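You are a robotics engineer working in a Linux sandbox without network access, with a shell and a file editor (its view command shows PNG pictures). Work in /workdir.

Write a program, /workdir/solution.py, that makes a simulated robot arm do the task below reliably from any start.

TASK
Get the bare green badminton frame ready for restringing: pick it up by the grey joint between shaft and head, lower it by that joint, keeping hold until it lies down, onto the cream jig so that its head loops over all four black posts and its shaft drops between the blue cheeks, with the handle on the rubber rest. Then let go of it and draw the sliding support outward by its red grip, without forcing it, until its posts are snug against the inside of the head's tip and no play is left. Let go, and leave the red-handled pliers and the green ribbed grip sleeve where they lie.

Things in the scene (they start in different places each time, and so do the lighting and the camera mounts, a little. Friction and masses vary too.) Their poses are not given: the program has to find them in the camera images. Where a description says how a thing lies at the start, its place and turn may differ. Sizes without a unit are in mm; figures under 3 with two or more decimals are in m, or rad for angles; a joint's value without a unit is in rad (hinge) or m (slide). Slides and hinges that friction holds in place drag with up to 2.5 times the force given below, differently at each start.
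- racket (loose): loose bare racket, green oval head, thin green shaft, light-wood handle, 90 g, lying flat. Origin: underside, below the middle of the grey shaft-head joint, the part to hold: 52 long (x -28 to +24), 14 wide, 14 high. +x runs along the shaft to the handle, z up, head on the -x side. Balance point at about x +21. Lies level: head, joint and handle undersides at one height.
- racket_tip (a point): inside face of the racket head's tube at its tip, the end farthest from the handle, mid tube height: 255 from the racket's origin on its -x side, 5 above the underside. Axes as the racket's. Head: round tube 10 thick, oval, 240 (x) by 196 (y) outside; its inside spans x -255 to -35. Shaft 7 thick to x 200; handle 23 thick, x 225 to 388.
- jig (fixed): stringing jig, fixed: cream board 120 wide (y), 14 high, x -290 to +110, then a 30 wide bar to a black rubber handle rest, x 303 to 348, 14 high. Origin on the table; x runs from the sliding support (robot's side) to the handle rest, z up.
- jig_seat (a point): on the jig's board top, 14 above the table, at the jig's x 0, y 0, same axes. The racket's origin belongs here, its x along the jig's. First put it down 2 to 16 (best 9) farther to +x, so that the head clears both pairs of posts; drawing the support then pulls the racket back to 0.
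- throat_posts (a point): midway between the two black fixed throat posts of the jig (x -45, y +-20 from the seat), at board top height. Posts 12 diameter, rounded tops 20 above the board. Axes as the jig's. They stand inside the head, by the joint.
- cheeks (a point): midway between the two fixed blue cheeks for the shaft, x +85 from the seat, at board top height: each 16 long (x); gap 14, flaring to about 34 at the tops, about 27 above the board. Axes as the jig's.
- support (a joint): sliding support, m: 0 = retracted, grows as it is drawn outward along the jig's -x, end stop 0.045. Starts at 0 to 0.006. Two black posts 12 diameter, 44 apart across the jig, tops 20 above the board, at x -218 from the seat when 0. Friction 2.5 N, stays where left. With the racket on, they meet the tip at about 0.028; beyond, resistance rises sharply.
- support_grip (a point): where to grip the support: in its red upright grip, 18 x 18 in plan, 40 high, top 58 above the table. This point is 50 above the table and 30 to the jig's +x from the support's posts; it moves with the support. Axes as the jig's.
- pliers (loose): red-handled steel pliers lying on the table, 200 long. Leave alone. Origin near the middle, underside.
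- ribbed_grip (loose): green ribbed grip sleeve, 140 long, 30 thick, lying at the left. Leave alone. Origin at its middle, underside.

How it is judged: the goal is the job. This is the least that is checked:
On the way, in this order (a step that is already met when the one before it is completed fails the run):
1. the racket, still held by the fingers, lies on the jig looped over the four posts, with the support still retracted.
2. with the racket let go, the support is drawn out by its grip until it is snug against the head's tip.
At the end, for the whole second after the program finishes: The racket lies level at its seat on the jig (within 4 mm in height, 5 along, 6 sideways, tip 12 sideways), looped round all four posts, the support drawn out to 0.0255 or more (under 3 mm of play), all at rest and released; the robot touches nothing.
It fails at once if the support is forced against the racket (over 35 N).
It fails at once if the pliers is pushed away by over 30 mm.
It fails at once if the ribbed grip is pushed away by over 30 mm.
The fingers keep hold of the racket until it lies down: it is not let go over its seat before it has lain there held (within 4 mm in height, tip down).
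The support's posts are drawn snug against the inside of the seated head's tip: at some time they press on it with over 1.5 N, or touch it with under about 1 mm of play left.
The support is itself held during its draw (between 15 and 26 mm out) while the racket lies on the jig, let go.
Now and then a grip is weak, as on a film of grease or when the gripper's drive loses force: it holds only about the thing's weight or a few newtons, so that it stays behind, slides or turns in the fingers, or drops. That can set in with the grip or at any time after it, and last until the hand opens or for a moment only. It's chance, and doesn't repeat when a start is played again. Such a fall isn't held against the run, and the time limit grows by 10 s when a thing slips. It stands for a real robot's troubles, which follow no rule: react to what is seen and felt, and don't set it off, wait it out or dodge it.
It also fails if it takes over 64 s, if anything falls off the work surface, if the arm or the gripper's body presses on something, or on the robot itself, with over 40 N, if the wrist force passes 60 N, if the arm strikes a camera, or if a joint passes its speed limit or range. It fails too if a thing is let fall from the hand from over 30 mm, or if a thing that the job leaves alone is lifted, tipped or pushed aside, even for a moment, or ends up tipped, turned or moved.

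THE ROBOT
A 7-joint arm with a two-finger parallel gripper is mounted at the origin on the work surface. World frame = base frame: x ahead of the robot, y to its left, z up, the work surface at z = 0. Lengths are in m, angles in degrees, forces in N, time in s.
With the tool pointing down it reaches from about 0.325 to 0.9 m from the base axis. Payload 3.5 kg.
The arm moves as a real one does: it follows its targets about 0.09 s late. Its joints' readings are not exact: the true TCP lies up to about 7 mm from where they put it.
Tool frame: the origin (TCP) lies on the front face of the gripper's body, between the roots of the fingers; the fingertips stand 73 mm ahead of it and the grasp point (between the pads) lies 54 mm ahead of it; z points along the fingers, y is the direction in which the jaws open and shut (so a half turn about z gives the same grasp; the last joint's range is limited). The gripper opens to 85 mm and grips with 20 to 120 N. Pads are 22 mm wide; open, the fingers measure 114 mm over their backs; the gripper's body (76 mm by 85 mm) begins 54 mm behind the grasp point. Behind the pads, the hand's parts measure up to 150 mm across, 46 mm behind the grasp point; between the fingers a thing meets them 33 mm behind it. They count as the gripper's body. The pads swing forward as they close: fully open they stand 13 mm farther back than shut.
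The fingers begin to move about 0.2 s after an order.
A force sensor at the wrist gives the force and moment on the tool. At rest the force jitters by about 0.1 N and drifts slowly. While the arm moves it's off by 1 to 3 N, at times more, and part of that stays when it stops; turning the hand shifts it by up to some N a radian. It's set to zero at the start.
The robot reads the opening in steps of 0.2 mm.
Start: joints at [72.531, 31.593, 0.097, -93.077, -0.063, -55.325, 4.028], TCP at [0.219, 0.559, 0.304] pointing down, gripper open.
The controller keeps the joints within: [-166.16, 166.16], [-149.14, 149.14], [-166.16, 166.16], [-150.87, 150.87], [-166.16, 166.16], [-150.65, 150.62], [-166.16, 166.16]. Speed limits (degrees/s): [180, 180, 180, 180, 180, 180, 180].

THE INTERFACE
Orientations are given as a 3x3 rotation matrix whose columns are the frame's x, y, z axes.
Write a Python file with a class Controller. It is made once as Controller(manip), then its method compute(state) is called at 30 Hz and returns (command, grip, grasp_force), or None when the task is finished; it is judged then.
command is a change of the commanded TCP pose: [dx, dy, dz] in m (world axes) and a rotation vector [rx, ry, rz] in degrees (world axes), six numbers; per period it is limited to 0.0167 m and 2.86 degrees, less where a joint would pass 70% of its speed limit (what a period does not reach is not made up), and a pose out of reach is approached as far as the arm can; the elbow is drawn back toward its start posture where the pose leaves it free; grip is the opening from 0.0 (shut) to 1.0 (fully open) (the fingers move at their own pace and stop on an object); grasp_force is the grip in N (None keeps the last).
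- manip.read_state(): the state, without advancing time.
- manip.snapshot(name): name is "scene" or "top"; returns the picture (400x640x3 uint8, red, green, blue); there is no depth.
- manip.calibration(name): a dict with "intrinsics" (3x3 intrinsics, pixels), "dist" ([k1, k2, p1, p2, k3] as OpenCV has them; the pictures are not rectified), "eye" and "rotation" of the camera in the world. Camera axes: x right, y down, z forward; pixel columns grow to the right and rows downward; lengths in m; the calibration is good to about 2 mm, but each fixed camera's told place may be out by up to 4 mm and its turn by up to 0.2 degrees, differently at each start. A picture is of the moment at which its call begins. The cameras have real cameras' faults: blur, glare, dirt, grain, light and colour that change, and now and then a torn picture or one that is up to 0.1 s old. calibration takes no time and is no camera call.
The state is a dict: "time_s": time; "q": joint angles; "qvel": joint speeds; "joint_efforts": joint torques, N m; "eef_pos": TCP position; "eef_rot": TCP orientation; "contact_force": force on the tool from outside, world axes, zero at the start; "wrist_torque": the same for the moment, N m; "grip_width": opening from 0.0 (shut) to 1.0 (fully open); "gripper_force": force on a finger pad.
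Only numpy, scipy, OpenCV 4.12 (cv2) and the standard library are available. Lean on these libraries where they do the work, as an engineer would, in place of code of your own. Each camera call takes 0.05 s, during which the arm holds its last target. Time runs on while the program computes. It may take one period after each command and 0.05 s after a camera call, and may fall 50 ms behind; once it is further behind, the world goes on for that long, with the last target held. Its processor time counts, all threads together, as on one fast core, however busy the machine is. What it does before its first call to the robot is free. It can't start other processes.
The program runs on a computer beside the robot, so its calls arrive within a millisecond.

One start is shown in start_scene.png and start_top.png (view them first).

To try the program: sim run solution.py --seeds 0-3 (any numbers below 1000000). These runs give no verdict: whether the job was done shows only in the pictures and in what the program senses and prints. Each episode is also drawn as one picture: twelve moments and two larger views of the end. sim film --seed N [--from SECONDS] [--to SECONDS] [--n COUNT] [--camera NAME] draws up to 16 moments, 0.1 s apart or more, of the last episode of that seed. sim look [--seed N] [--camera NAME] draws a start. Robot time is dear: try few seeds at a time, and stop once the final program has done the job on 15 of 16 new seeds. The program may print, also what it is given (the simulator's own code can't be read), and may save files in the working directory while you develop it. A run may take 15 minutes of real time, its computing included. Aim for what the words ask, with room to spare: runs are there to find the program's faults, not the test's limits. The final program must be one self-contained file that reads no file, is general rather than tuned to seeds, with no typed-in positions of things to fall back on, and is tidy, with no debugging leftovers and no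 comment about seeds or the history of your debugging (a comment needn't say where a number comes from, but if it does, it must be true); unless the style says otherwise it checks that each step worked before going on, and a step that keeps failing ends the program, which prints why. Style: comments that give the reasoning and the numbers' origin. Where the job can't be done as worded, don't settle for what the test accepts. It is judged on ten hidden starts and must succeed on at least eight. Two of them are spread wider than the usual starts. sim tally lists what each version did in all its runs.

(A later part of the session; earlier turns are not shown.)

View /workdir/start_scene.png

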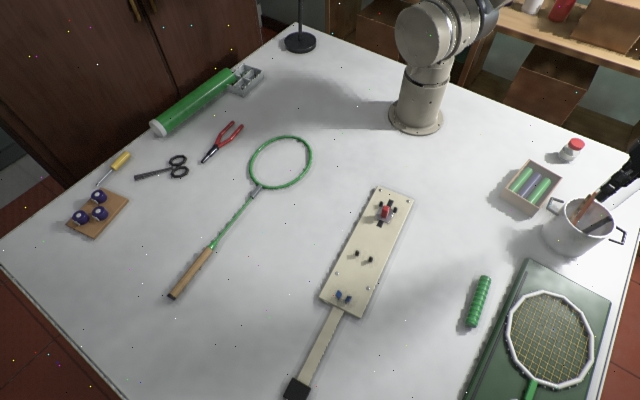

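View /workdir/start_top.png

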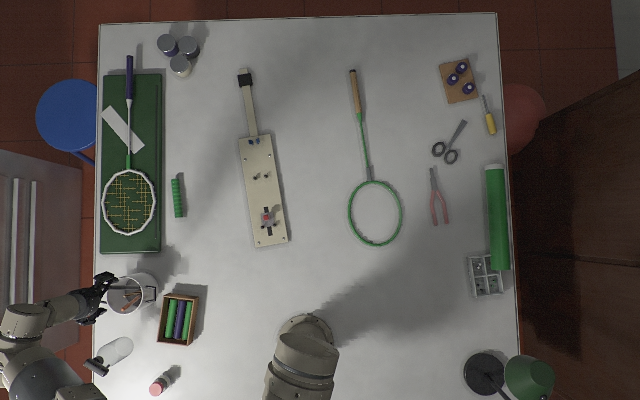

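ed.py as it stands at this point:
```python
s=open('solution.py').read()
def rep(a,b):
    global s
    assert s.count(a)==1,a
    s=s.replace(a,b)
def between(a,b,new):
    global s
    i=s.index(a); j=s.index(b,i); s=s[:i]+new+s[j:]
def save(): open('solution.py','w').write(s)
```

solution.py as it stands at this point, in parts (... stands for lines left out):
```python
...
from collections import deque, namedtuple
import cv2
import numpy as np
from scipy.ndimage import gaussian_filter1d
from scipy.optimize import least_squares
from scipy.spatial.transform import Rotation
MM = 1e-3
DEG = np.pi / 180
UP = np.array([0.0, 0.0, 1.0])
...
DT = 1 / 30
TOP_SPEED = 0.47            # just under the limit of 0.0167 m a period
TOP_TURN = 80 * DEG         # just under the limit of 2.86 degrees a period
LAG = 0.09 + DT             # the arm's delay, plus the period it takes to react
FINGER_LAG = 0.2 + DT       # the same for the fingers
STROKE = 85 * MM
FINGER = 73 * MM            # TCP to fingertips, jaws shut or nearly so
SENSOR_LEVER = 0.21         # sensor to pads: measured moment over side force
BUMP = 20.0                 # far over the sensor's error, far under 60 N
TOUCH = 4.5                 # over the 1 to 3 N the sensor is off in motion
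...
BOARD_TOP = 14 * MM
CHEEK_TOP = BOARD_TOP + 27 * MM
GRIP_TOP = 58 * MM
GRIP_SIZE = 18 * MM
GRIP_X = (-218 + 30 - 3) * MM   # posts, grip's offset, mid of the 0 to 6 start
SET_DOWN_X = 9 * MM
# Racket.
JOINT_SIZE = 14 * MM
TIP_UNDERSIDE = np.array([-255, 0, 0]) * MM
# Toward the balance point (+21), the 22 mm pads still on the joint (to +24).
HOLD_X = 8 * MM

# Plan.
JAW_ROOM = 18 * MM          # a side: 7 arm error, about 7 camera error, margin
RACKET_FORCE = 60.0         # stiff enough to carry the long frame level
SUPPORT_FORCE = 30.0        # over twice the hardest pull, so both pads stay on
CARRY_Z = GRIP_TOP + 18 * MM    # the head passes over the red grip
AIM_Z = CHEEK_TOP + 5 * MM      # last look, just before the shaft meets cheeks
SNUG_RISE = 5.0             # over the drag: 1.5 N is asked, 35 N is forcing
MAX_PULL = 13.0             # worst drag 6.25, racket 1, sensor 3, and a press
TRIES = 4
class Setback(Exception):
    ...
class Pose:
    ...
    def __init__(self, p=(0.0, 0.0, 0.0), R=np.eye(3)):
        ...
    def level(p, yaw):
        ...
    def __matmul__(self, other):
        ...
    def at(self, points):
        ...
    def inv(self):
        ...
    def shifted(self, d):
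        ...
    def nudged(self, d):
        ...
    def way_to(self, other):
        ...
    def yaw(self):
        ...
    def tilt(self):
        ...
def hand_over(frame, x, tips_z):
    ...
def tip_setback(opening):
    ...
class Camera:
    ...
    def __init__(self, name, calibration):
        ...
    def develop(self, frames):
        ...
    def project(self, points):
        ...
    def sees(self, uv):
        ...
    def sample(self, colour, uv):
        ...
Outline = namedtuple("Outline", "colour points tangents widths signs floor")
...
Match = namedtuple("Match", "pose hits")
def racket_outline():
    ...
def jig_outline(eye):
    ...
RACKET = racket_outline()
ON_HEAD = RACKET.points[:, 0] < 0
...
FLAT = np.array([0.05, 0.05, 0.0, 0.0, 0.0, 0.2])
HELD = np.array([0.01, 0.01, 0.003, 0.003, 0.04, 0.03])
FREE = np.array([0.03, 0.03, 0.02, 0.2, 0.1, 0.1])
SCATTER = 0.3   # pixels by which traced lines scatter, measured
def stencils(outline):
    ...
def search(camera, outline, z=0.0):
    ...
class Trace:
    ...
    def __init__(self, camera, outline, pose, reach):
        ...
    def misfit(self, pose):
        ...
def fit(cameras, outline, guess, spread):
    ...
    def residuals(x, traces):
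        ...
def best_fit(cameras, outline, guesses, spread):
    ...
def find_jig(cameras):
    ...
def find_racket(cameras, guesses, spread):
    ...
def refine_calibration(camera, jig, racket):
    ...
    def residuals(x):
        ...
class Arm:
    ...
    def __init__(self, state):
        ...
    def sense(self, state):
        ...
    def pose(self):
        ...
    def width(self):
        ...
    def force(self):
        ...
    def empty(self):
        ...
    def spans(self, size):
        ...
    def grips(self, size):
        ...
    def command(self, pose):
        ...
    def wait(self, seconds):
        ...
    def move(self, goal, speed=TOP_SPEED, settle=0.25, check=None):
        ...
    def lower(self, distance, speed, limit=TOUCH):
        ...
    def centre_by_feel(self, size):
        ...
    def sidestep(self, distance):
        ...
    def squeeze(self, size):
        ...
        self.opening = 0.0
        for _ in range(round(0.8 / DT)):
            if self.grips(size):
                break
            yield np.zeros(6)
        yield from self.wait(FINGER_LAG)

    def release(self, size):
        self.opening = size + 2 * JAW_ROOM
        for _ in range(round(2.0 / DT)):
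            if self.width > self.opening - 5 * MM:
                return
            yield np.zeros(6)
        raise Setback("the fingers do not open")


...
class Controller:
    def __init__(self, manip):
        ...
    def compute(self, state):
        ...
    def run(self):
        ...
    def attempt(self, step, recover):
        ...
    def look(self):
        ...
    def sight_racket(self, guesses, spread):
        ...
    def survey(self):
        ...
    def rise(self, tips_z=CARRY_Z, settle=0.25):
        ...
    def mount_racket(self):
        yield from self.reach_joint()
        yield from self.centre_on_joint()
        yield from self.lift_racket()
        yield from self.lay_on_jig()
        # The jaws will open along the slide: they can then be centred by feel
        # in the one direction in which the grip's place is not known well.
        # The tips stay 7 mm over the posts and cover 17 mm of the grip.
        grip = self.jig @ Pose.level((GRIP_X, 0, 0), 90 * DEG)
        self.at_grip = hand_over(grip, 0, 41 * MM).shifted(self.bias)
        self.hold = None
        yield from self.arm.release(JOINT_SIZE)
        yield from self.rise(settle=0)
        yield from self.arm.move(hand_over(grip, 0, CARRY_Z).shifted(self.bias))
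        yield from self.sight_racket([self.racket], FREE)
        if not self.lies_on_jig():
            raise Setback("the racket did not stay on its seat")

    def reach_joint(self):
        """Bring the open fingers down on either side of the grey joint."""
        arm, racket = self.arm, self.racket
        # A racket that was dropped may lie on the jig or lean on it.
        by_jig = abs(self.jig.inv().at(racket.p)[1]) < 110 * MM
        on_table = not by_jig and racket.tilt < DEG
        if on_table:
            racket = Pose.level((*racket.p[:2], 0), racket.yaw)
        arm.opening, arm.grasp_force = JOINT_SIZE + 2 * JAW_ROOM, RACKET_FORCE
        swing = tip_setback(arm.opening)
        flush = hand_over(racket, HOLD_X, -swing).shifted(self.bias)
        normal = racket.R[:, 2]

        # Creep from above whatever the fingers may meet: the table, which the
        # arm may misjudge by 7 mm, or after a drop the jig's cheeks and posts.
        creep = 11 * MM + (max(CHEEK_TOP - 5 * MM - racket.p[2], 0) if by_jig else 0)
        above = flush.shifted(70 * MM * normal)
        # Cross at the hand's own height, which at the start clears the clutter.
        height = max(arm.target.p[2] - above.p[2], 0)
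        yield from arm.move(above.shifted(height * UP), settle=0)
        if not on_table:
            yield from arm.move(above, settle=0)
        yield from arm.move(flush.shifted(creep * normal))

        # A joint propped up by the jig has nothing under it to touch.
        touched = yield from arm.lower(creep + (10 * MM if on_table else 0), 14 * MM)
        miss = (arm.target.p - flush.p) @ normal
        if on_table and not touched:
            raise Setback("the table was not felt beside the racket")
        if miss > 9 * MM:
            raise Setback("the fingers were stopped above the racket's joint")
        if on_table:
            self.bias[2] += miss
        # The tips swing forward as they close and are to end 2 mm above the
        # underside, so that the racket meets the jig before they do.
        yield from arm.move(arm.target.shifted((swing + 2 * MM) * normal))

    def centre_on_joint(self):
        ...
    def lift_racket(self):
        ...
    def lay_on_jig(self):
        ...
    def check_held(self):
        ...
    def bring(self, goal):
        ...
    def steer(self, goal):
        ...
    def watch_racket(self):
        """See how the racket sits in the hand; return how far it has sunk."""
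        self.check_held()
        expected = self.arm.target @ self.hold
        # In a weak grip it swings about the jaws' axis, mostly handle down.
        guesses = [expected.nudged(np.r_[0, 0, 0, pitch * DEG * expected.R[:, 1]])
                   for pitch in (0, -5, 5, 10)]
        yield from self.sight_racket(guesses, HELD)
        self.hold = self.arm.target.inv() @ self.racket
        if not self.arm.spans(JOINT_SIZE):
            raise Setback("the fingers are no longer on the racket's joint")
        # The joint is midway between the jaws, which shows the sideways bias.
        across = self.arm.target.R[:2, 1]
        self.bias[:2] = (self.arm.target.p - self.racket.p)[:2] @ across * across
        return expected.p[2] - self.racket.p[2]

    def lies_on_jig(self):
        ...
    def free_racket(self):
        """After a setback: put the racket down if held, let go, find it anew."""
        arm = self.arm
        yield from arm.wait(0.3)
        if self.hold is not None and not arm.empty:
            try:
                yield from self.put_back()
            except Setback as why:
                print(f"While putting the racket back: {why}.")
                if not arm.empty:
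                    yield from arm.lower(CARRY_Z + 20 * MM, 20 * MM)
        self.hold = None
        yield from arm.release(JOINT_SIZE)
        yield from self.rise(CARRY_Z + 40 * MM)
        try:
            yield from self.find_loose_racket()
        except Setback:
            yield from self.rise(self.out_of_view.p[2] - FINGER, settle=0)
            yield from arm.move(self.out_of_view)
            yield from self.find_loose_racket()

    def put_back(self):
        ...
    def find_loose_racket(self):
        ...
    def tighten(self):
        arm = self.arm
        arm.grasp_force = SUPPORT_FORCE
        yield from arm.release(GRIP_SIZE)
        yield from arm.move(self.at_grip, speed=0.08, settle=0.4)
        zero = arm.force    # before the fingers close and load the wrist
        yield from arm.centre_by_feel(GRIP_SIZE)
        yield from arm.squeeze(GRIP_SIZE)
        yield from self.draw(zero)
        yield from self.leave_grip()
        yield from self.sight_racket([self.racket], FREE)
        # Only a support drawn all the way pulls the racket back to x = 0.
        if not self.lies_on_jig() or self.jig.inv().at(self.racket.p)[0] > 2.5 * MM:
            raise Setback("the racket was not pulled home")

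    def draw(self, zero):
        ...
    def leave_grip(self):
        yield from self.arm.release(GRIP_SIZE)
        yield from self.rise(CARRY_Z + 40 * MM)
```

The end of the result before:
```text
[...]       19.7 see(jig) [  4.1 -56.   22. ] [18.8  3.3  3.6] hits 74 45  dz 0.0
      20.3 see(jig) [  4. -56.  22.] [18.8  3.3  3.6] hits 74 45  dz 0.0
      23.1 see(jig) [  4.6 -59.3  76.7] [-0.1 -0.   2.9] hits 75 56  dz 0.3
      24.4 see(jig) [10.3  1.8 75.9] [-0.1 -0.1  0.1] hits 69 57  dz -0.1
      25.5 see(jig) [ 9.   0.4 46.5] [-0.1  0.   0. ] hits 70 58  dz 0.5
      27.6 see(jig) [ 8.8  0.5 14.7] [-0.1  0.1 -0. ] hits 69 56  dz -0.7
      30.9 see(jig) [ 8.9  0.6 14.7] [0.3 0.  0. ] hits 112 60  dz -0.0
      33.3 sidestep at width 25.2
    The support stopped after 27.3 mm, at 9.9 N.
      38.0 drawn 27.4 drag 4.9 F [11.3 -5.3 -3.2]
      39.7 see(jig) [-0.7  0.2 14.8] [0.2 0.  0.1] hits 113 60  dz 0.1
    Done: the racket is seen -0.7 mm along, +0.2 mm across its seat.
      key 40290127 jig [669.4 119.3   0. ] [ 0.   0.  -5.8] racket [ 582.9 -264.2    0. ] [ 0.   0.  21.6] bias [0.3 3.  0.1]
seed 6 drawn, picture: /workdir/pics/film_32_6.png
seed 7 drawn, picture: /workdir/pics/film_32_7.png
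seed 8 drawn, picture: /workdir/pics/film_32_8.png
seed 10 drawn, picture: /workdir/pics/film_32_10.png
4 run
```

```bash
cd /workdir; python3 - <<'E'
from ed import *
rep('''guesses, HELD)
        self.hold =''','''guesses, HELD)
        sunk = expected.p[2] - self.racket.p[2]
        if sunk > JOINT_SIZE:
            self.hold = None
            raise Setback("the racket is seen to have left the fingers")
        self.hold =''')
rep("        return expected.p[2] - self.racket.p[2]\n","        return sunk\n")
save()
E
cat > inj2_tail.py <<'E'

# test only: make the racket sit pitched in the fingers
_c,_l=Controller.centre_on_joint,Controller.lift_racket
def centre_on_joint(s):
    yield from _c(s)
    if s.key!=39664567 and not hasattr(s,'once'):
        s.once=1; t=s.arm.target@Pose((0,0,FINGER))
        yield from s.arm.move(t.nudged(np.r_[0,0,.001,8*DEG*t.R[:,1]])@Pose((0,0,-FINGER)))
def lift_racket(s):
    try: yield from _l(s)
    except Setback:
        if s.key!=38570734: raise
Controller.centre_on_joint=centre_on_joint; Controller.lift_racket=lift_racket
Controller.inject=lambda s,o,t,st:_inj(s,o,t,st) if s.key==39664567 else o
E
cat solution.py dev_tail.py inj_tail.py inj2_tail.py > inj.py; sim run inj.py --seeds 8,12,13
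```

```text
seed 8: ran (41.67 s, 0.63 s of it while the program computed)
  peaks (forces smoothed over 0.04 s; joint_speed as a share of its limit): {'wrist_N': 15.24, 'joint_speed': 0.34}
  printed:
      0.3 see(jig) [ -98.7 -515.9    0. ] [  0.   0. -12.] hits 128 59  dz 0.0
      6.2 see(jig) [ -98.5 -516.3   -0.6] [  0.    0.3 -12. ] hits 87 45  dz -0.6
      6.9 see(jig) [ -98.5 -516.3   -0.6] [  0.    0.3 -12. ] hits 88 46  dz 0.0
      7.5 see(jig) [ -99.3 -519.4   -0.6] [  0.    0.3 -12. ] hits 89 48  dz 0.0
      7.5 sidestep at width 28.0
      8.4 see(jig) [ -99.4 -519.3   -0.6] [  0.    0.3 -12. ] hits 88 48  dz 0.0
      10.3 see(jig) [ -99.6 -518.3   75.4] [ -0.    0.3 -12.5] hits 84 48  dz -0.6
      INJECT carry 0.003 14.08 12.5083
      13.2 see(jig) [12.1 -3.1 22.3] [ 0.1 -3.  -0.5] hits 63 41  dz -53.7
    13.2 s, mount_racket: the racket is seen to have left the fingers.
      15.1 see(jig) [11.3 -3.3 13.5] [-0.8  0.   3.3] hits 103 44  dz -0.0
      19.9 see(jig) [11.1 -3.2 13.6] [0.7 0.6 3.3] hits 92 41  dz 0.1
      20.5 see(jig) [11.1 -3.2 13.6] [0.7 0.6 3.3] hits 91 43  dz 0.0
      21.2 see(jig) [11.1 -3.2 13.6] [0.7 0.6 3.3] hits 92 41  dz 0.0
      21.9 see(jig) [11.1 -3.2 13.6] [0.7 0.6 3.3] hits 92 41  dz 0.0
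      24.2 see(jig) [11.3 -4.1 75.4] [1.5 0.6 2.8] hits 87 43  dz -0.5
      25.1 see(jig) [ 9.4  1.3 78. ] [1.4 0.2 0. ] hits 87 43  dz 2.0
      26.1 see(jig) [ 8.9 -0.6 44.8] [1.5 0.7 0. ] hits 86 44  dz -1.2
      28.5 see(jig) [ 8.9 -0.6 13.7] [1.4 0.7 0. ] hits 88 41  dz 0.0
      31.7 see(jig) [ 9.3 -0.9 14.1] [-0.1 -0.3 -0. ] hits 115 45  dz 0.4
      34.3 sidestep at width 19.1
    The support stopped after 28.5 mm, at 8.1 N.
      38.7 drawn 28.6 drag 3.6 F [10.  -6.4 -7.9]
      40.4 see(jig) [-0.3 -0.7 14.3] [-0.2 -0.3 -0.1] hits 115 45  dz 0.2
    Done: the racket is seen -0.3 mm along, -0.7 mm across its seat.
      key 39664567 jig [642.3 232.1   0. ] [0.  0.  7.2] racket [ 608.7 -292.1    0. ] [ 0.   0.  -4.8] bias [-1.2  9.3  1.1]
seed 12: ran (30.67 s, 0.41 s of it while the program computed)
  peaks (forces smoothed over 0.04 s; joint_speed as a share of its limit): {'wrist_N': 10.6, 'joint_speed': 0.35}
  printed:
      0.3 see(jig) [  68.1 -657.5    0. ] [ 0.   0.  -3.8] hits 128 62  dz 0.0
      6.3 see(jig) [  68.8 -657.9   -0.3] [ 0.4  0.2 -3.9] hits 83 48  dz -0.3
      6.9 see(jig) [  68.7 -657.9   -0.3] [ 0.4  0.2 -3.8] hits 85 48  dz 0.0
      7.6 see(jig) [  68.6 -657.9   -0.3] [ 0.4  0.2 -3.8] hits 84 48  dz 0.0
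      8.3 see(jig) [  68.5 -658.2   -0.3] [ 0.4  0.2 -3.8] hits 83 49  dz 0.0
      11.8 see(jig) [  67.4 -662.3   77.8] [ 0.4  8.2 -4.3] hits 84 47  dz 0.7
      15.1 see(jig) [16.1  0.4 76.1] [ 0.3  7.8 -0.1] hits 87 58  dz 0.1
      16.2 see(jig) [ 9.4  0.9 46.4] [ 0.3  5.2 -0.2] hits 92 57  dz 0.4
      18.3 see(jig) [10.8  0.5 15.6] [ 0.1 -0.2 -0.2] hits 93 58  dz -0.3
      21.6 see(jig) [11.2  0.5 16. ] [ 0.2 -0.3 -0.2] hits 115 57  dz 0.4
      23.6 sidestep at width 34.1
    The support stopped after 23.7 mm, at 8.4 N.
      27.7 drawn 23.7 drag 2.5 F [ 9.3 -4.6  0.2]
      29.4 see(jig) [-0.5 -0.2 16.3] [-0.  -0.3 -0.1] hits 120 59  dz 0.3
    Done: the racket is seen -0.5 mm along, -0.2 mm across its seat.
      key 38570734 jig [550.7 301.7   0. ] [ 0.   0.  -5.1] racket [ 560.2 -359.2    0. ] [ 0.   0.  -8.8] bias [0.3 4.1 1.1]
seed 13: ran (41.18 s, 0.61 s of it while the program computed)
  peaks (forces smoothed over 0.04 s; joint_speed as a share of its limit): {'wrist_N': 11.74, 'joint_speed': 0.3}
  printed:
      0.3 see(jig) [  97.2 -445.1    0. ] [ 0.   0.  -9.4] hits 128 62  dz 0.0
      6.0 see(jig) [  97.6 -445.1    0.2] [-0.1  0.2 -9.5] hits 97 52  dz 0.2
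      6.7 see(jig) [  97.6 -445.1    0.2] [-0.1  0.2 -9.5] hits 95 52  dz 0.0
      7.4 see(jig) [  97.5 -445.1    0.2] [-0.1  0.2 -9.5] hits 95 52  dz 0.0
      8.0 see(jig) [  97.5 -445.1    0.2] [-0.1  0.2 -9.5] hits 94 51  dz 0.0
      11.6 see(jig) [  96.  -448.7   76.7] [-0.4  8.3 -9.9] hits 93 49  dz -0.4
    11.6 s, mount_racket: the grip is too weak to carry the racket.
      15.7 see(jig) [  99.4 -445.2   -0. ] [-0.2  0.2 -9.7] hits 88 48  dz -0.0
      18.8 see(jig) [  99.5 -445.2    0. ] [-0.1  0.2 -9.8] hits 92 50  dz 0.1
      19.5 see(jig) [  99.5 -445.3    0. ] [-0.1  0.2 -9.8] hits 90 50  dz 0.0
      20.2 see(jig) [  99.5 -445.2    0. ] [-0.1  0.2 -9.7] hits 91 50  dz 0.0
      20.8 see(jig) [  99.4 -445.3    0. ] [-0.1  0.2 -9.8] hits 90 50  dz 0.0
      22.7 see(jig) [  98.8 -445.1   74.3] [ -0.2   0.4 -10.2] hits 91 49  dz -1.7
      25.4 see(jig) [13.6  0.7 76.8] [-0.1 -0.3 -0.1] hits 86 53  dz 0.8
      26.4 see(jig) [ 8.8  0.7 46. ] [-0.  -0.3  0.1] hits 91 53  dz 0.0
      28.9 see(jig) [ 9.2  0.4 14.1] [-0.  -0.2  0.1] hits 92 49  dz 0.9
      32.1 see(jig) [ 9.2  0.5 14.4] [-0.1 -0.3  0.2] hits 113 54  dz 0.4
      34.0 sidestep at width 39.2
    The support stopped after 23.8 mm, at 9.5 N.
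      38.2 drawn 23.9 drag 4.6 F [11.4 -4.5 -1.2]
      39.9 see(jig) [-1.2  0.5 14.7] [-0.1 -0.2  0.2] hits 119 54  dz 0.2
    Done: the racket is seen -1.2 mm along, +0.5 mm across its seat.
      key 40125995 jig [571.1 255.6   0. ] [ 0.   0.  -3.4] racket [ 642.1 -194.5    0. ] [  0.    0.  -12.7] bias [0.1 2.6 1.2]
seed 8 drawn, picture: /workdir/pics/film_35_8.png
seed 12 drawn, picture: /workdir/pics/film_35_12.png
seed 13 drawn, picture: /workdir/pics/film_35_13.png
3 run
```

```bash
cd /workdir; python3 - <<'E'
from ed import *
rep('''JAW_ROOM = 18 * MM          # a side: 7 arm error, about 7 camera error, margin
''','''# Room at each finger: 7 for the arm's error, about 8 for the cameras', and a
# margin; at the grip also 3 for the support's unknown start.
JOINT_OPENING = JOINT_SIZE + 2 * 18 * MM
GRIP_OPENING = GRIP_SIZE + 2 * 23 * MM
''')
rep("# Plan.\n# Room","# Plan. Room")
rep('''# Plan. Room at each finger: 7 for the arm's error, about 8 for the cameras', and a
# margin; at the grip also 3 for the support's unknown start.''','''# Plan. The open jaws leave each finger 7 mm for the arm's error, about 8 for
# the cameras', and a margin; at the grip also 3 for the support's unknown start.''')
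rep('''    def release(self, size):
        self.opening = size + 2 * JAW_ROOM
''','''    def open(self, opening):
        self.opening = opening
''')
rep("JOINT_SIZE + 2 * JAW_ROOM","JOINT_OPENING")
import ed
ed.s=ed.s.replace(".release(JOINT_SIZE)",".open(JOINT_OPENING)").replace(".release(GRIP_SIZE)",".open(GRIP_OPENING)")
save()
E
sed -n '1,66p;/- motion/,$p' solution.py; sim run solution.py --seeds 100-103
```

```text
"""Lay a bare badminton frame on its stringing jig and draw the support snug.

Cameras and joint readings are each out by several mm, while the cheeks leave
the shaft only 3.5 mm a side. So nothing close relies on absolute positions:
heights are found by touch, the jaws are centred by sight or feel, the held
racket is steered by where it is seen relative to the jig, and the draw ends
on force.

Units are m, rad, N and s. Sizes are from the task's description unless a
comment says otherwise.
"""
from collections import deque, namedtuple

import cv2
import numpy as np
from scipy.ndimage import gaussian_filter1d
from scipy.optimize import least_squares
from scipy.spatial.transform import Rotation

MM = 1e-3
DEG = np.pi / 180
UP = np.array([0.0, 0.0, 1.0])

# Robot.
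DT = 1 / 30
TOP_SPEED = 0.47            # just under the limit of 0.0167 m a period
TOP_TURN = 80 * DEG         # just under the limit of 2.86 degrees a period
LAG = 0.09 + DT             # the arm's delay, plus the period it takes to react
FINGER_LAG = 0.2 + DT       # the same for the fingers
STROKE = 85 * MM
FINGER = 73 * MM            # TCP to fingertips, jaws shut or nearly so
SENSOR_LEVER = 0.21         # sensor to pads: measured moment over side force
BUMP = 20.0                 # far over the sensor's error, far under 60 N
TOUCH = 4.5                 # over the 1 to 3 N the sensor is off in motion

# Jig.
BOARD_TOP = 14 * MM
CHEEK_TOP = BOARD_TOP + 27 * MM
GRIP_TOP = 58 * MM
GRIP_SIZE = 18 * MM
GRIP_X = (-218 + 30 - 3) * MM   # posts, grip's offset, mid of the 0 to 6 start
SET_DOWN_X = 9 * MM

# Racket.
JOINT_SIZE = 14 * MM
TIP_UNDERSIDE = np.array([-255, 0, 0]) * MM
# Toward the balance point (+21), the 22 mm pads still on the joint (to +24).
HOLD_X = 8 * MM

# Plan. The open jaws leave each finger 7 mm for the arm's error, about 8 for
# the cameras', and a margin; at the grip also 3 for the support's unknown start.
JOINT_OPENING = JOINT_SIZE + 2 * 18 * MM
GRIP_OPENING = GRIP_SIZE + 2 * 23 * MM
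RACKET_FORCE = 60.0         # stiff enough to carry the long frame level
SUPPORT_FORCE = 30.0        # over twice the hardest pull, so both pads stay on
CARRY_Z = GRIP_TOP + 18 * MM    # the head passes over the red grip
AIM_Z = CHEEK_TOP + 5 * MM      # last look, just before the shaft meets cheeks
SNUG_RISE = 5.0             # over the drag: 1.5 N is asked, 35 N is forcing
MAX_PULL = 13.0             # worst drag 6.25, racket 1, sensor 3, and a press
TRIES = 4


class Setback(Exception):
    """A step did not work; the text says why."""


# ---------------------------------------------------------------- motion

class Arm:
    """Motions as generators that yield one pose command per period."""

    def __init__(self, state):
        self.state = state
        self.target = self.pose
        self.opening, self.grasp_force = STROKE, RACKET_FORCE
        self.forces, self.moments = deque(maxlen=5), deque(maxlen=9)

    def sense(self, state):
        self.state = state
        self.forces.append(np.array(state["contact_force"]))
        self.moments.append(np.array(state["wrist_torque"]))

    @property
    def pose(self):
        return Pose(self.state["eef_pos"], self.state["eef_rot"])

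    @property
    def width(self):
        return self.state["grip_width"] * STROKE

    @property
    def force(self):
        return np.mean(self.forces, axis=0)

    @property
    def empty(self):
        """Whether the jaws are shut too far to hold even the 7 mm shaft."""
        return self.width < 2.5 * MM

    def spans(self, size):
        """Whether the jaws stand on a thing; squeezed, it reads up to 2 mm less."""
        return abs(self.width - size) < 4.5 * MM

    def grips(self, size):
        """Whether they also press on it as ordered."""
        return self.spans(size) and self.state["gripper_force"] > self.grasp_force / 2

    def command(self, pose):
        way, self.target = self.target.way_to(pose), pose
        return np.r_[way[:3], way[3:] / DEG]

    def wait(self, seconds):
        for _ in range(round(seconds / DT)):
            yield np.zeros(6)

    def move(self, goal, speed=TOP_SPEED, settle=0.25, check=None):
        """Go straight to goal with smooth ramps, calling check on the way."""
        start, way = self.target, self.target.way_to(goal)
        length, angle = np.linalg.norm(way[:3]), np.linalg.norm(way[3:])
        cruise = max(length / speed, angle / TOP_TURN)
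        # Ramps that keep the acceleration to about 2 m/s^2 or less.
        ramp = np.clip(2 * np.sqrt(length + 0.3 * angle), 0.2, 0.55)
        pace = np.convolve(np.ones(int(cruise / DT) + 1), np.hanning(round(ramp / DT) + 2)[1:-1])
        load = np.linalg.norm(self.forces[-1])
        for share in np.cumsum(pace) / pace.sum():
            yield self.command(start.nudged(share * way))
            if np.linalg.norm(self.forces[-1]) > load + BUMP:
                yield self.command(self.pose)
                raise Setback("the hand met something on its way")
            if check:
                check()
        yield from self.wait(settle)
        # Commands the arm could not follow are lost, so count from where it is.
        if settle and np.linalg.norm(self.pose.p - self.target.p) > 6 * MM:
            self.target = self.pose

    def lower(self, distance, speed, limit=TOUCH):
        """Creep along the fingers; return whether something stopped them.

        Contact is stiff (about 25 N/mm, measured), so the speed must be low
        and the commands still under way are taken back at once.
        """
        ahead, zero = self.target.R[:, 2], self.force
        for _ in range(round(distance / (speed * DT))):
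            yield self.command(self.target.shifted(ahead * speed * DT))
            if (zero - self.forces[-1]) @ ahead > limit:
                yield self.command(self.target.shifted(-ahead * speed * LAG))
                return True
        return False

    def centre_by_feel(self, size):
        """Centre the jaws on a thing that resists, without shoving it far.

        They close slowly until a side force shows that one finger touches; the
        opening left then tells how far off centre the hand is. The force is
        taken from the moment, which is the quieter signal (0.04 N, measured).
        """
        start = self.width
        while self.opening > 0 and self.width > size + 2 * MM:
            self.opening = max(self.opening - 30 * MM * DT, 0.0)
            yield np.zeros(6)
            side = -np.array(self.moments) @ self.target.R[:, 0] / SENSOR_LEVER
            rise = side[-2:].mean() - side[:5].mean()
            if self.width < start - 3 * MM and abs(rise) > 0.6:
                yield from self.sidestep(np.sign(rise) * max(self.width - size, 0) / 2)
                return

    def sidestep(self, distance):
        yield from self.move(self.target.shifted(distance * self.target.R[:, 1]), settle=0)

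    def squeeze(self, size):
        """Shut the jaws, and give the grip time to build up."""
        self.opening = 0.0
        for _ in range(round(0.8 / DT)):
            if self.grips(size):
                break
            yield np.zeros(6)
        yield from self.wait(FINGER_LAG)

    def open(self, opening):
        self.opening = opening
        for _ in range(round(2.0 / DT)):
            if self.width > self.opening - 5 * MM:
                return
            yield np.zeros(6)
        raise Setback("the fingers do not open")


# ---------------------------------------------------------------- the job

class Controller:
    def __init__(self, manip):
        self.manip = manip
        self.cameras = [Camera(name, manip.calibration(name)) for name in ("top", "scene")]
        self.arm = Arm(manip.read_state())
        self.out_of_view = self.arm.pose
        self.jig = None
        self.racket = None          # as last seen
        self.free_spot = None       # where it first lay, so known to be clear
        self.hold = None            # its pose in the commanded hand, if held
        self.bias = np.zeros(3)     # a place for the arm minus that place as seen
        self.at_grip = None         # hand pose that holds the support's grip
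        self.drag = []              # pulls felt while the support slid
        self.steps = self.run()

    def compute(self, state):
        self.arm.sense(state)
        command = next(self.steps, None)
        if command is None:
            return None
        return command, self.arm.opening / STROKE, self.arm.grasp_force

    def run(self):
        try:
            yield from self.attempt(self.survey, lambda: self.arm.wait(0.5))
            yield from self.attempt(self.mount_racket, self.free_racket)
            yield from self.attempt(self.tighten, self.leave_grip)
        except Setback as why:
            print(f"Giving up: {why}.")
        else:
            x, y, _ = self.jig.inv().at(self.racket.p) / MM
            print(f"Done: the racket is seen {x:+.1f} mm along, {y:+.1f} mm across its seat.")

    def attempt(self, step, recover):
        """Run a step until it works, getting to a safe state after each miss."""
        for tries_left in reversed(range(TRIES)):
            try:
                yield from step()
                return
            except Setback as why:
                print(f"{self.arm.state['time_s']:.1f} s, {step.__name__}: {why}.")
                yield from recover()
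                if not tries_left:
                    raise

    def look(self):
        shots = [[self.manip.snapshot(c.name) for c in self.cameras] for _ in range(3)]
        for camera, frames in zip(self.cameras, zip(*shots)):
            camera.develop(frames)
        yield np.zeros(6)

    def sight_racket(self, guesses, spread):
        """Update the racket's pose, looking twice if the pictures are poor."""
        yield from self.look()
        try:
            self.racket = find_racket(self.cameras, guesses, spread)
        except Setback:
            yield from self.look()
            self.racket = find_racket(self.cameras, guesses, spread)

    def survey(self):
        yield from self.look()
        self.jig = find_jig(self.cameras)
        guesses = [search(camera, RACKET) for camera in self.cameras]
        self.racket = self.free_spot = find_racket(self.cameras, guesses, FLAT)
        for camera in self.cameras:
            refine_calibration(camera, self.jig, self.racket)

    def rise(self, tips_z=CARRY_Z, settle=0.25):
        """Go straight up until the fingertips are at least that high."""
        gain = max(tips_z + FINGER + self.bias[2] - self.arm.target.p[2], 0)
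        yield from self.arm.move(self.arm.target.shifted(gain * UP), settle=settle)

    # The racket.

    def mount_racket(self):
        yield from self.reach_joint()
        yield from self.centre_on_joint()
        yield from self.lift_racket()
        yield from self.lay_on_jig()
        # The jaws will open along the slide: they can then be centred by feel
        # in the one direction in which the grip's place is not known well.
        # The tips stay 7 mm over the posts and cover 17 mm of the grip.
        grip = self.jig @ Pose.level((GRIP_X, 0, 0), 90 * DEG)
        self.at_grip = hand_over(grip, 0, 41 * MM).shifted(self.bias)
        self.hold = None
        yield from self.arm.open(JOINT_OPENING)
        yield from self.rise(settle=0)
        yield from self.arm.move(hand_over(grip, 0, CARRY_Z).shifted(self.bias))
        yield from self.sight_racket([self.racket], FREE)
        if not self.lies_on_jig():
            raise Setback("the racket did not stay on its seat")

    def reach_joint(self):
        """Bring the open fingers down on either side of the grey joint."""
        arm, racket = self.arm, self.racket
        # A racket that was dropped may lie on the jig or lean on it.
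        by_jig = abs(self.jig.inv().at(racket.p)[1]) < 110 * MM
        on_table = not by_jig and racket.tilt < DEG
        if on_table:
            racket = Pose.level((*racket.p[:2], 0), racket.yaw)
        arm.opening, arm.grasp_force = JOINT_OPENING, RACKET_FORCE
        swing = tip_setback(arm.opening)
        flush = hand_over(racket, HOLD_X, -swing).shifted(self.bias)
        normal = racket.R[:, 2]

        # Creep from above whatever the fingers may meet: the table, which the
        # arm may misjudge by 7 mm, or after a drop the jig's cheeks and posts.
        creep = 11 * MM + (max(CHEEK_TOP - 5 * MM - racket.p[2], 0) if by_jig else 0)
        above = flush.shifted(70 * MM * normal)
        # Cross at the hand's own height, which at the start clears the clutter.
        height = max(arm.target.p[2] - above.p[2], 0)
        yield from arm.move(above.shifted(height * UP), settle=0)
        if not on_table:
            yield from arm.move(above, settle=0)
        yield from arm.move(flush.shifted(creep * normal))

        # A joint propped up by the jig has nothing under it to touch.
        touched = yield from arm.lower(creep + (10 * MM if on_table else 0), 14 * MM)
        miss = (arm.target.p - flush.p) @ normal
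        if on_table and not touched:
            raise Setback("the table was not felt beside the racket")
        if miss > 9 * MM:
            raise Setback("the fingers were stopped above the racket's joint")
        if on_table:
            self.bias[2] += miss
        # The tips swing forward as they close and are to end 2 mm above the
        # underside, so that the racket meets the jig before they do.
        yield from arm.move(arm.target.shifted((swing + 2 * MM) * normal))

    def centre_on_joint(self):
        """Centre the jaws by sight, as the racket is too light to be felt.

        Closing off centre would sweep it sideways, and the pliers may lie close
        by. So the fingers close a few mm at a time; if the racket stirs, it is
        at one finger, and the hand steps over by the room that is left.
        """
        arm = self.arm
        yield from self.sight_racket([self.racket], HELD)
        for room in np.array([10, 7, 4]) * MM:
            before = self.racket.p
            arm.opening = JOINT_SIZE + 2 * room
            yield from arm.wait(FINGER_LAG + 0.1)
            yield from self.sight_racket([self.racket], FLAT)
            stir = (self.racket.p - before) @ arm.target.R[:, 1]
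            if abs(stir) > 1 * MM:
                yield from arm.sidestep(-np.sign(stir) * room)

    def lift_racket(self):
        arm = self.arm
        yield from arm.squeeze(JOINT_SIZE)
        if not arm.grips(JOINT_SIZE):
            raise Setback("no firm grip on the racket's joint")
        self.hold = arm.target.inv() @ self.racket
        yield from self.bring(self.racket.shifted(max(CARRY_Z - self.racket.p[2], 40 * MM) * UP))
        # A leaning racket was met square on, so an upright hand levels it.
        tips = arm.target @ hand_over(Pose(), 0, 0).inv()
        if tips.tilt > 0.1 * DEG:
            yield from arm.move(hand_over(Pose.level(tips.p, tips.yaw), 0, 0))
        sunk = yield from self.watch_racket()
        # 2.5 degrees at the tip use up 11 of the 18 mm kept over the red grip.
        turned = abs(self.racket.R[2, 0]) > np.sin(2.5 * DEG)
        if turned or sunk > 5 * MM or not arm.grips(JOINT_SIZE):
            raise Setback("the grip is too weak to carry the racket")

    def lay_on_jig(self):
        arm = self.arm
        yield from self.steer(self.jig @ Pose((SET_DOWN_X, 0, CARRY_Z)))
        yield from self.watch_racket()
        aim = self.jig @ Pose((SET_DOWN_X, 0, AIM_Z))
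        for _ in range(TRIES):
            yield from self.steer(aim)
            yield from self.watch_racket()
            # About 40% of the room: 7 mm at the posts, 3.5 mm at the cheeks.
            off = aim.inv() @ self.racket
            at_cheeks = off.at((85 * MM - SET_DOWN_X, 0, 0))
            if abs(off.p[0]) < 3 * MM and abs(at_cheeks[1]) < 1.5 * MM and abs(off.yaw) < DEG:
                break
        else:
            raise Setback("the racket does not line up with the jig")

        # A racket that hangs askew is levelled by the jig on the way down, so
        # a light contact does not end the first stretch.
        gap = self.racket.p[2] - BOARD_TOP
        if (yield from arm.lower(gap - 5 * MM, 22 * MM, limit=2 * TOUCH)):
            raise Setback("the racket caught on the jig")
        for _ in range(2):
            touched = yield from arm.lower(16 * MM, 8 * MM)
            yield from self.watch_racket()
            if touched and self.lies_on_jig():
                return
        raise Setback("the racket does not lie down on the jig")

    def check_held(self):
        if self.arm.empty:
            raise Setback("the racket slipped out of the fingers")

    def bring(self, goal):
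        """Move the hand so that the held racket gets to goal."""
        yield from self.arm.move(goal @ self.hold.inv(), speed=0.3, check=self.check_held)

    def steer(self, goal):
        """Bring the joint to goal's place and heading, not tilting the hand."""
        now = self.arm.target @ self.hold
        yield from self.bring(goal @ Pose.level(now.p, now.yaw).inv() @ now)

    def watch_racket(self):
        """See how the racket sits in the hand; return how far it has sunk."""
        self.check_held()
        expected = self.arm.target @ self.hold
        # In a weak grip it swings about the jaws' axis, mostly handle down.
        guesses = [expected.nudged(np.r_[0, 0, 0, pitch * DEG * expected.R[:, 1]])
                   for pitch in (0, -5, 5, 10)]
        yield from self.sight_racket(guesses, HELD)
        sunk = expected.p[2] - self.racket.p[2]
        if sunk > JOINT_SIZE:
            self.hold = None
            raise Setback("the racket is seen to have left the fingers")
        self.hold = self.arm.target.inv() @ self.racket
        if not self.arm.spans(JOINT_SIZE):
            raise Setback("the fingers are no longer on the racket's joint")
        # The joint is midway between the jaws, which shows the sideways bias.
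        across = self.arm.target.R[:2, 1]
        self.bias[:2] = (self.arm.target.p - self.racket.p)[:2] @ across * across
        return sunk

    def lies_on_jig(self):
        """Level at board height, in a place where the head rings all posts.

        Heights allow for the cameras' error; lying on a post adds 20 mm.
        """
        seen = Pose(-BOARD_TOP * UP) @ self.jig.inv() @ self.racket
        (x, y, z), tip = seen.p, seen.at(TIP_UNDERSIDE)
        return (-4 * MM < x < 18 * MM and abs(y) < 5 * MM and abs(z) < 6 * MM
                and abs(tip[1]) < 10 * MM and abs(tip[2]) < 9 * MM and seen.tilt < 4 * DEG)

    def free_racket(self):
        """After a setback: put the racket down if held, let go, find it anew."""
        arm = self.arm
        yield from arm.wait(0.3)
        if self.hold is not None and not arm.empty:
            try:
                yield from self.put_back()
            except Setback as why:
                print(f"While putting the racket back: {why}.")
                if not arm.empty:
                    yield from arm.lower(CARRY_Z + 20 * MM, 20 * MM)
        self.hold = None
        yield from arm.open(JOINT_OPENING)
        yield from self.rise(CARRY_Z + 40 * MM)
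        try:
            yield from self.find_loose_racket()
        except Setback:
            yield from self.rise(self.out_of_view.p[2] - FINGER, settle=0)
            yield from arm.move(self.out_of_view)
            yield from self.find_loose_racket()

    def put_back(self):
        """Lay the held racket where it first lay, to be gripped afresh."""
        now, spot = self.arm.target @ self.hold, self.free_spot
        if np.linalg.norm((now.p - spot.p)[:2]) > 15 * MM:
            droop = max(now.p[2] - now.at(TIP_UNDERSIDE)[2], 0)
            for place in (now, spot):
                yield from self.steer(Pose.level((*place.p[:2], CARRY_Z + droop), place.yaw))
        yield from self.steer(spot.shifted(16 * MM * UP))
        yield from self.arm.lower(36 * MM, 16 * MM)

    def find_loose_racket(self):
        """A dropped racket may lie on the table or lean on the jig."""
        yield from self.look()
        level = [search(camera, RACKET, BOARD_TOP) for camera in self.cameras]
        guesses = [pose.nudged(np.r_[0, 0, 0, roll * DEG * pose.R[:, 0]])
                   for roll in (0, -12, 12) for pose in level]
        rough = best_fit(self.cameras, RACKET, guesses, FREE).pose
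        self.racket = find_racket(self.cameras, [rough], FREE)

    # The support.

    def tighten(self):
        arm = self.arm
        arm.grasp_force = SUPPORT_FORCE
        yield from arm.open(GRIP_OPENING)
        yield from arm.move(self.at_grip, speed=0.08, settle=0.4)
        zero = arm.force    # before the fingers close and load the wrist
        yield from arm.centre_by_feel(GRIP_SIZE)
        yield from arm.squeeze(GRIP_SIZE)
        yield from self.draw(zero)
        yield from self.leave_grip()
        yield from self.sight_racket([self.racket], FREE)
        # Only a support drawn all the way pulls the racket back to x = 0.
        if not self.lies_on_jig() or self.jig.inv().at(self.racket.p)[0] > 2.5 * MM:
            raise Setback("the racket was not pulled home")

    def draw(self, zero):
        """Pull slowly until the resistance rises clearly over the slide's drag."""
        arm, outward, speed = self.arm, -self.jig.R[:, 0], 8 * MM
        start, limit = arm.pose.p, MAX_PULL
        # The posts meet the tip at about 28 mm; the end stop is at 45.
        for _ in range(round(38 * MM / (speed * DT))):
            if not arm.grips(GRIP_SIZE):
                raise Setback("no firm hold on the support's grip")
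            self.at_grip = arm.target
            # The lesser of two readings, so that one spike cannot end the draw.
            pull = min((zero - arm.forces[k]) @ outward for k in (-1, -2))
            travel = (arm.pose.p - start) @ outward
            if pull > limit:
                yield arm.command(arm.target.shifted(-outward * speed * LAG))
                print(f"The support stopped after {travel / MM:.1f} mm, at {pull:.1f} N.")
                return
            # Half a second of steady sliding tells the drag.
            if travel > 3 * MM:
                self.drag.append(pull)
                if len(self.drag) > 15:
                    limit = min(np.median(self.drag) + SNUG_RISE, MAX_PULL)
            yield arm.command(arm.target.shifted(outward * speed * DT))
        raise Setback("the support met no resistance")

    def leave_grip(self):
        yield from self.arm.open(GRIP_OPENING)
        yield from self.rise(CARRY_Z + 40 * MM)
seed 100: ran (40.98 s, 0.72 s of it while the program computed)
  peaks (forces smoothed over 0.04 s; joint_speed as a share of its limit): {'wrist_N': 12.03, 'joint_speed': 0.31}
  printed:
    10.3 s, mount_racket: the grip is too weak to carry the racket.
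    The support stopped after 24.8 mm, at 8.7 N.
    Done: the racket is seen -0.7 mm along, +0.3 mm across its seat.
seed 101: ran (45.13 s, 0.72 s of it while the program computed)
  peaks (forces smoothed over 0.04 s; joint_speed as a share of its limit): {'wrist_N': 15.31, 'joint_speed': 0.33}
  printed:
    9.1 s, mount_racket: the racket slipped out of the fingers.
    17.6 s, mount_racket: the racket slipped out of the fingers.
    The support stopped after 23.6 mm, at 8.6 N.
    Done: the racket is seen -0.9 mm along, +0.3 mm across its seat.
seed 102: ran (29.15 s, 0.42 s of it while the program computed)
  peaks (forces smoothed over 0.04 s; joint_speed as a share of its limit): {'wrist_N': 12.17, 'joint_speed': 0.32}
  printed:
    The support stopped after 23.7 mm, at 9.7 N.
    Done: the racket is seen -0.5 mm along, +0.0 mm across its seat.
seed 103: ran (30.62 s, 0.55 s of it while the program computed)
  peaks (forces smoothed over 0.04 s; joint_speed as a share of its limit): {'wrist_N': 15.02, 'joint_speed': 0.34}
  printed:
    The support stopped after 25.3 mm, at 11.0 N.
    Done: the racket is seen -0.4 mm along, -0.3 mm across its seat.
seed 100 drawn, picture: /workdir/pics/film_39_100.png
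seed 101 drawn, picture: /workdir/pics/film_39_101.png
seed 102 drawn, picture: /workdir/pics/film_39_102.png
seed 103 drawn, picture: /workdir/pics/film_39_103.png
4 run
```

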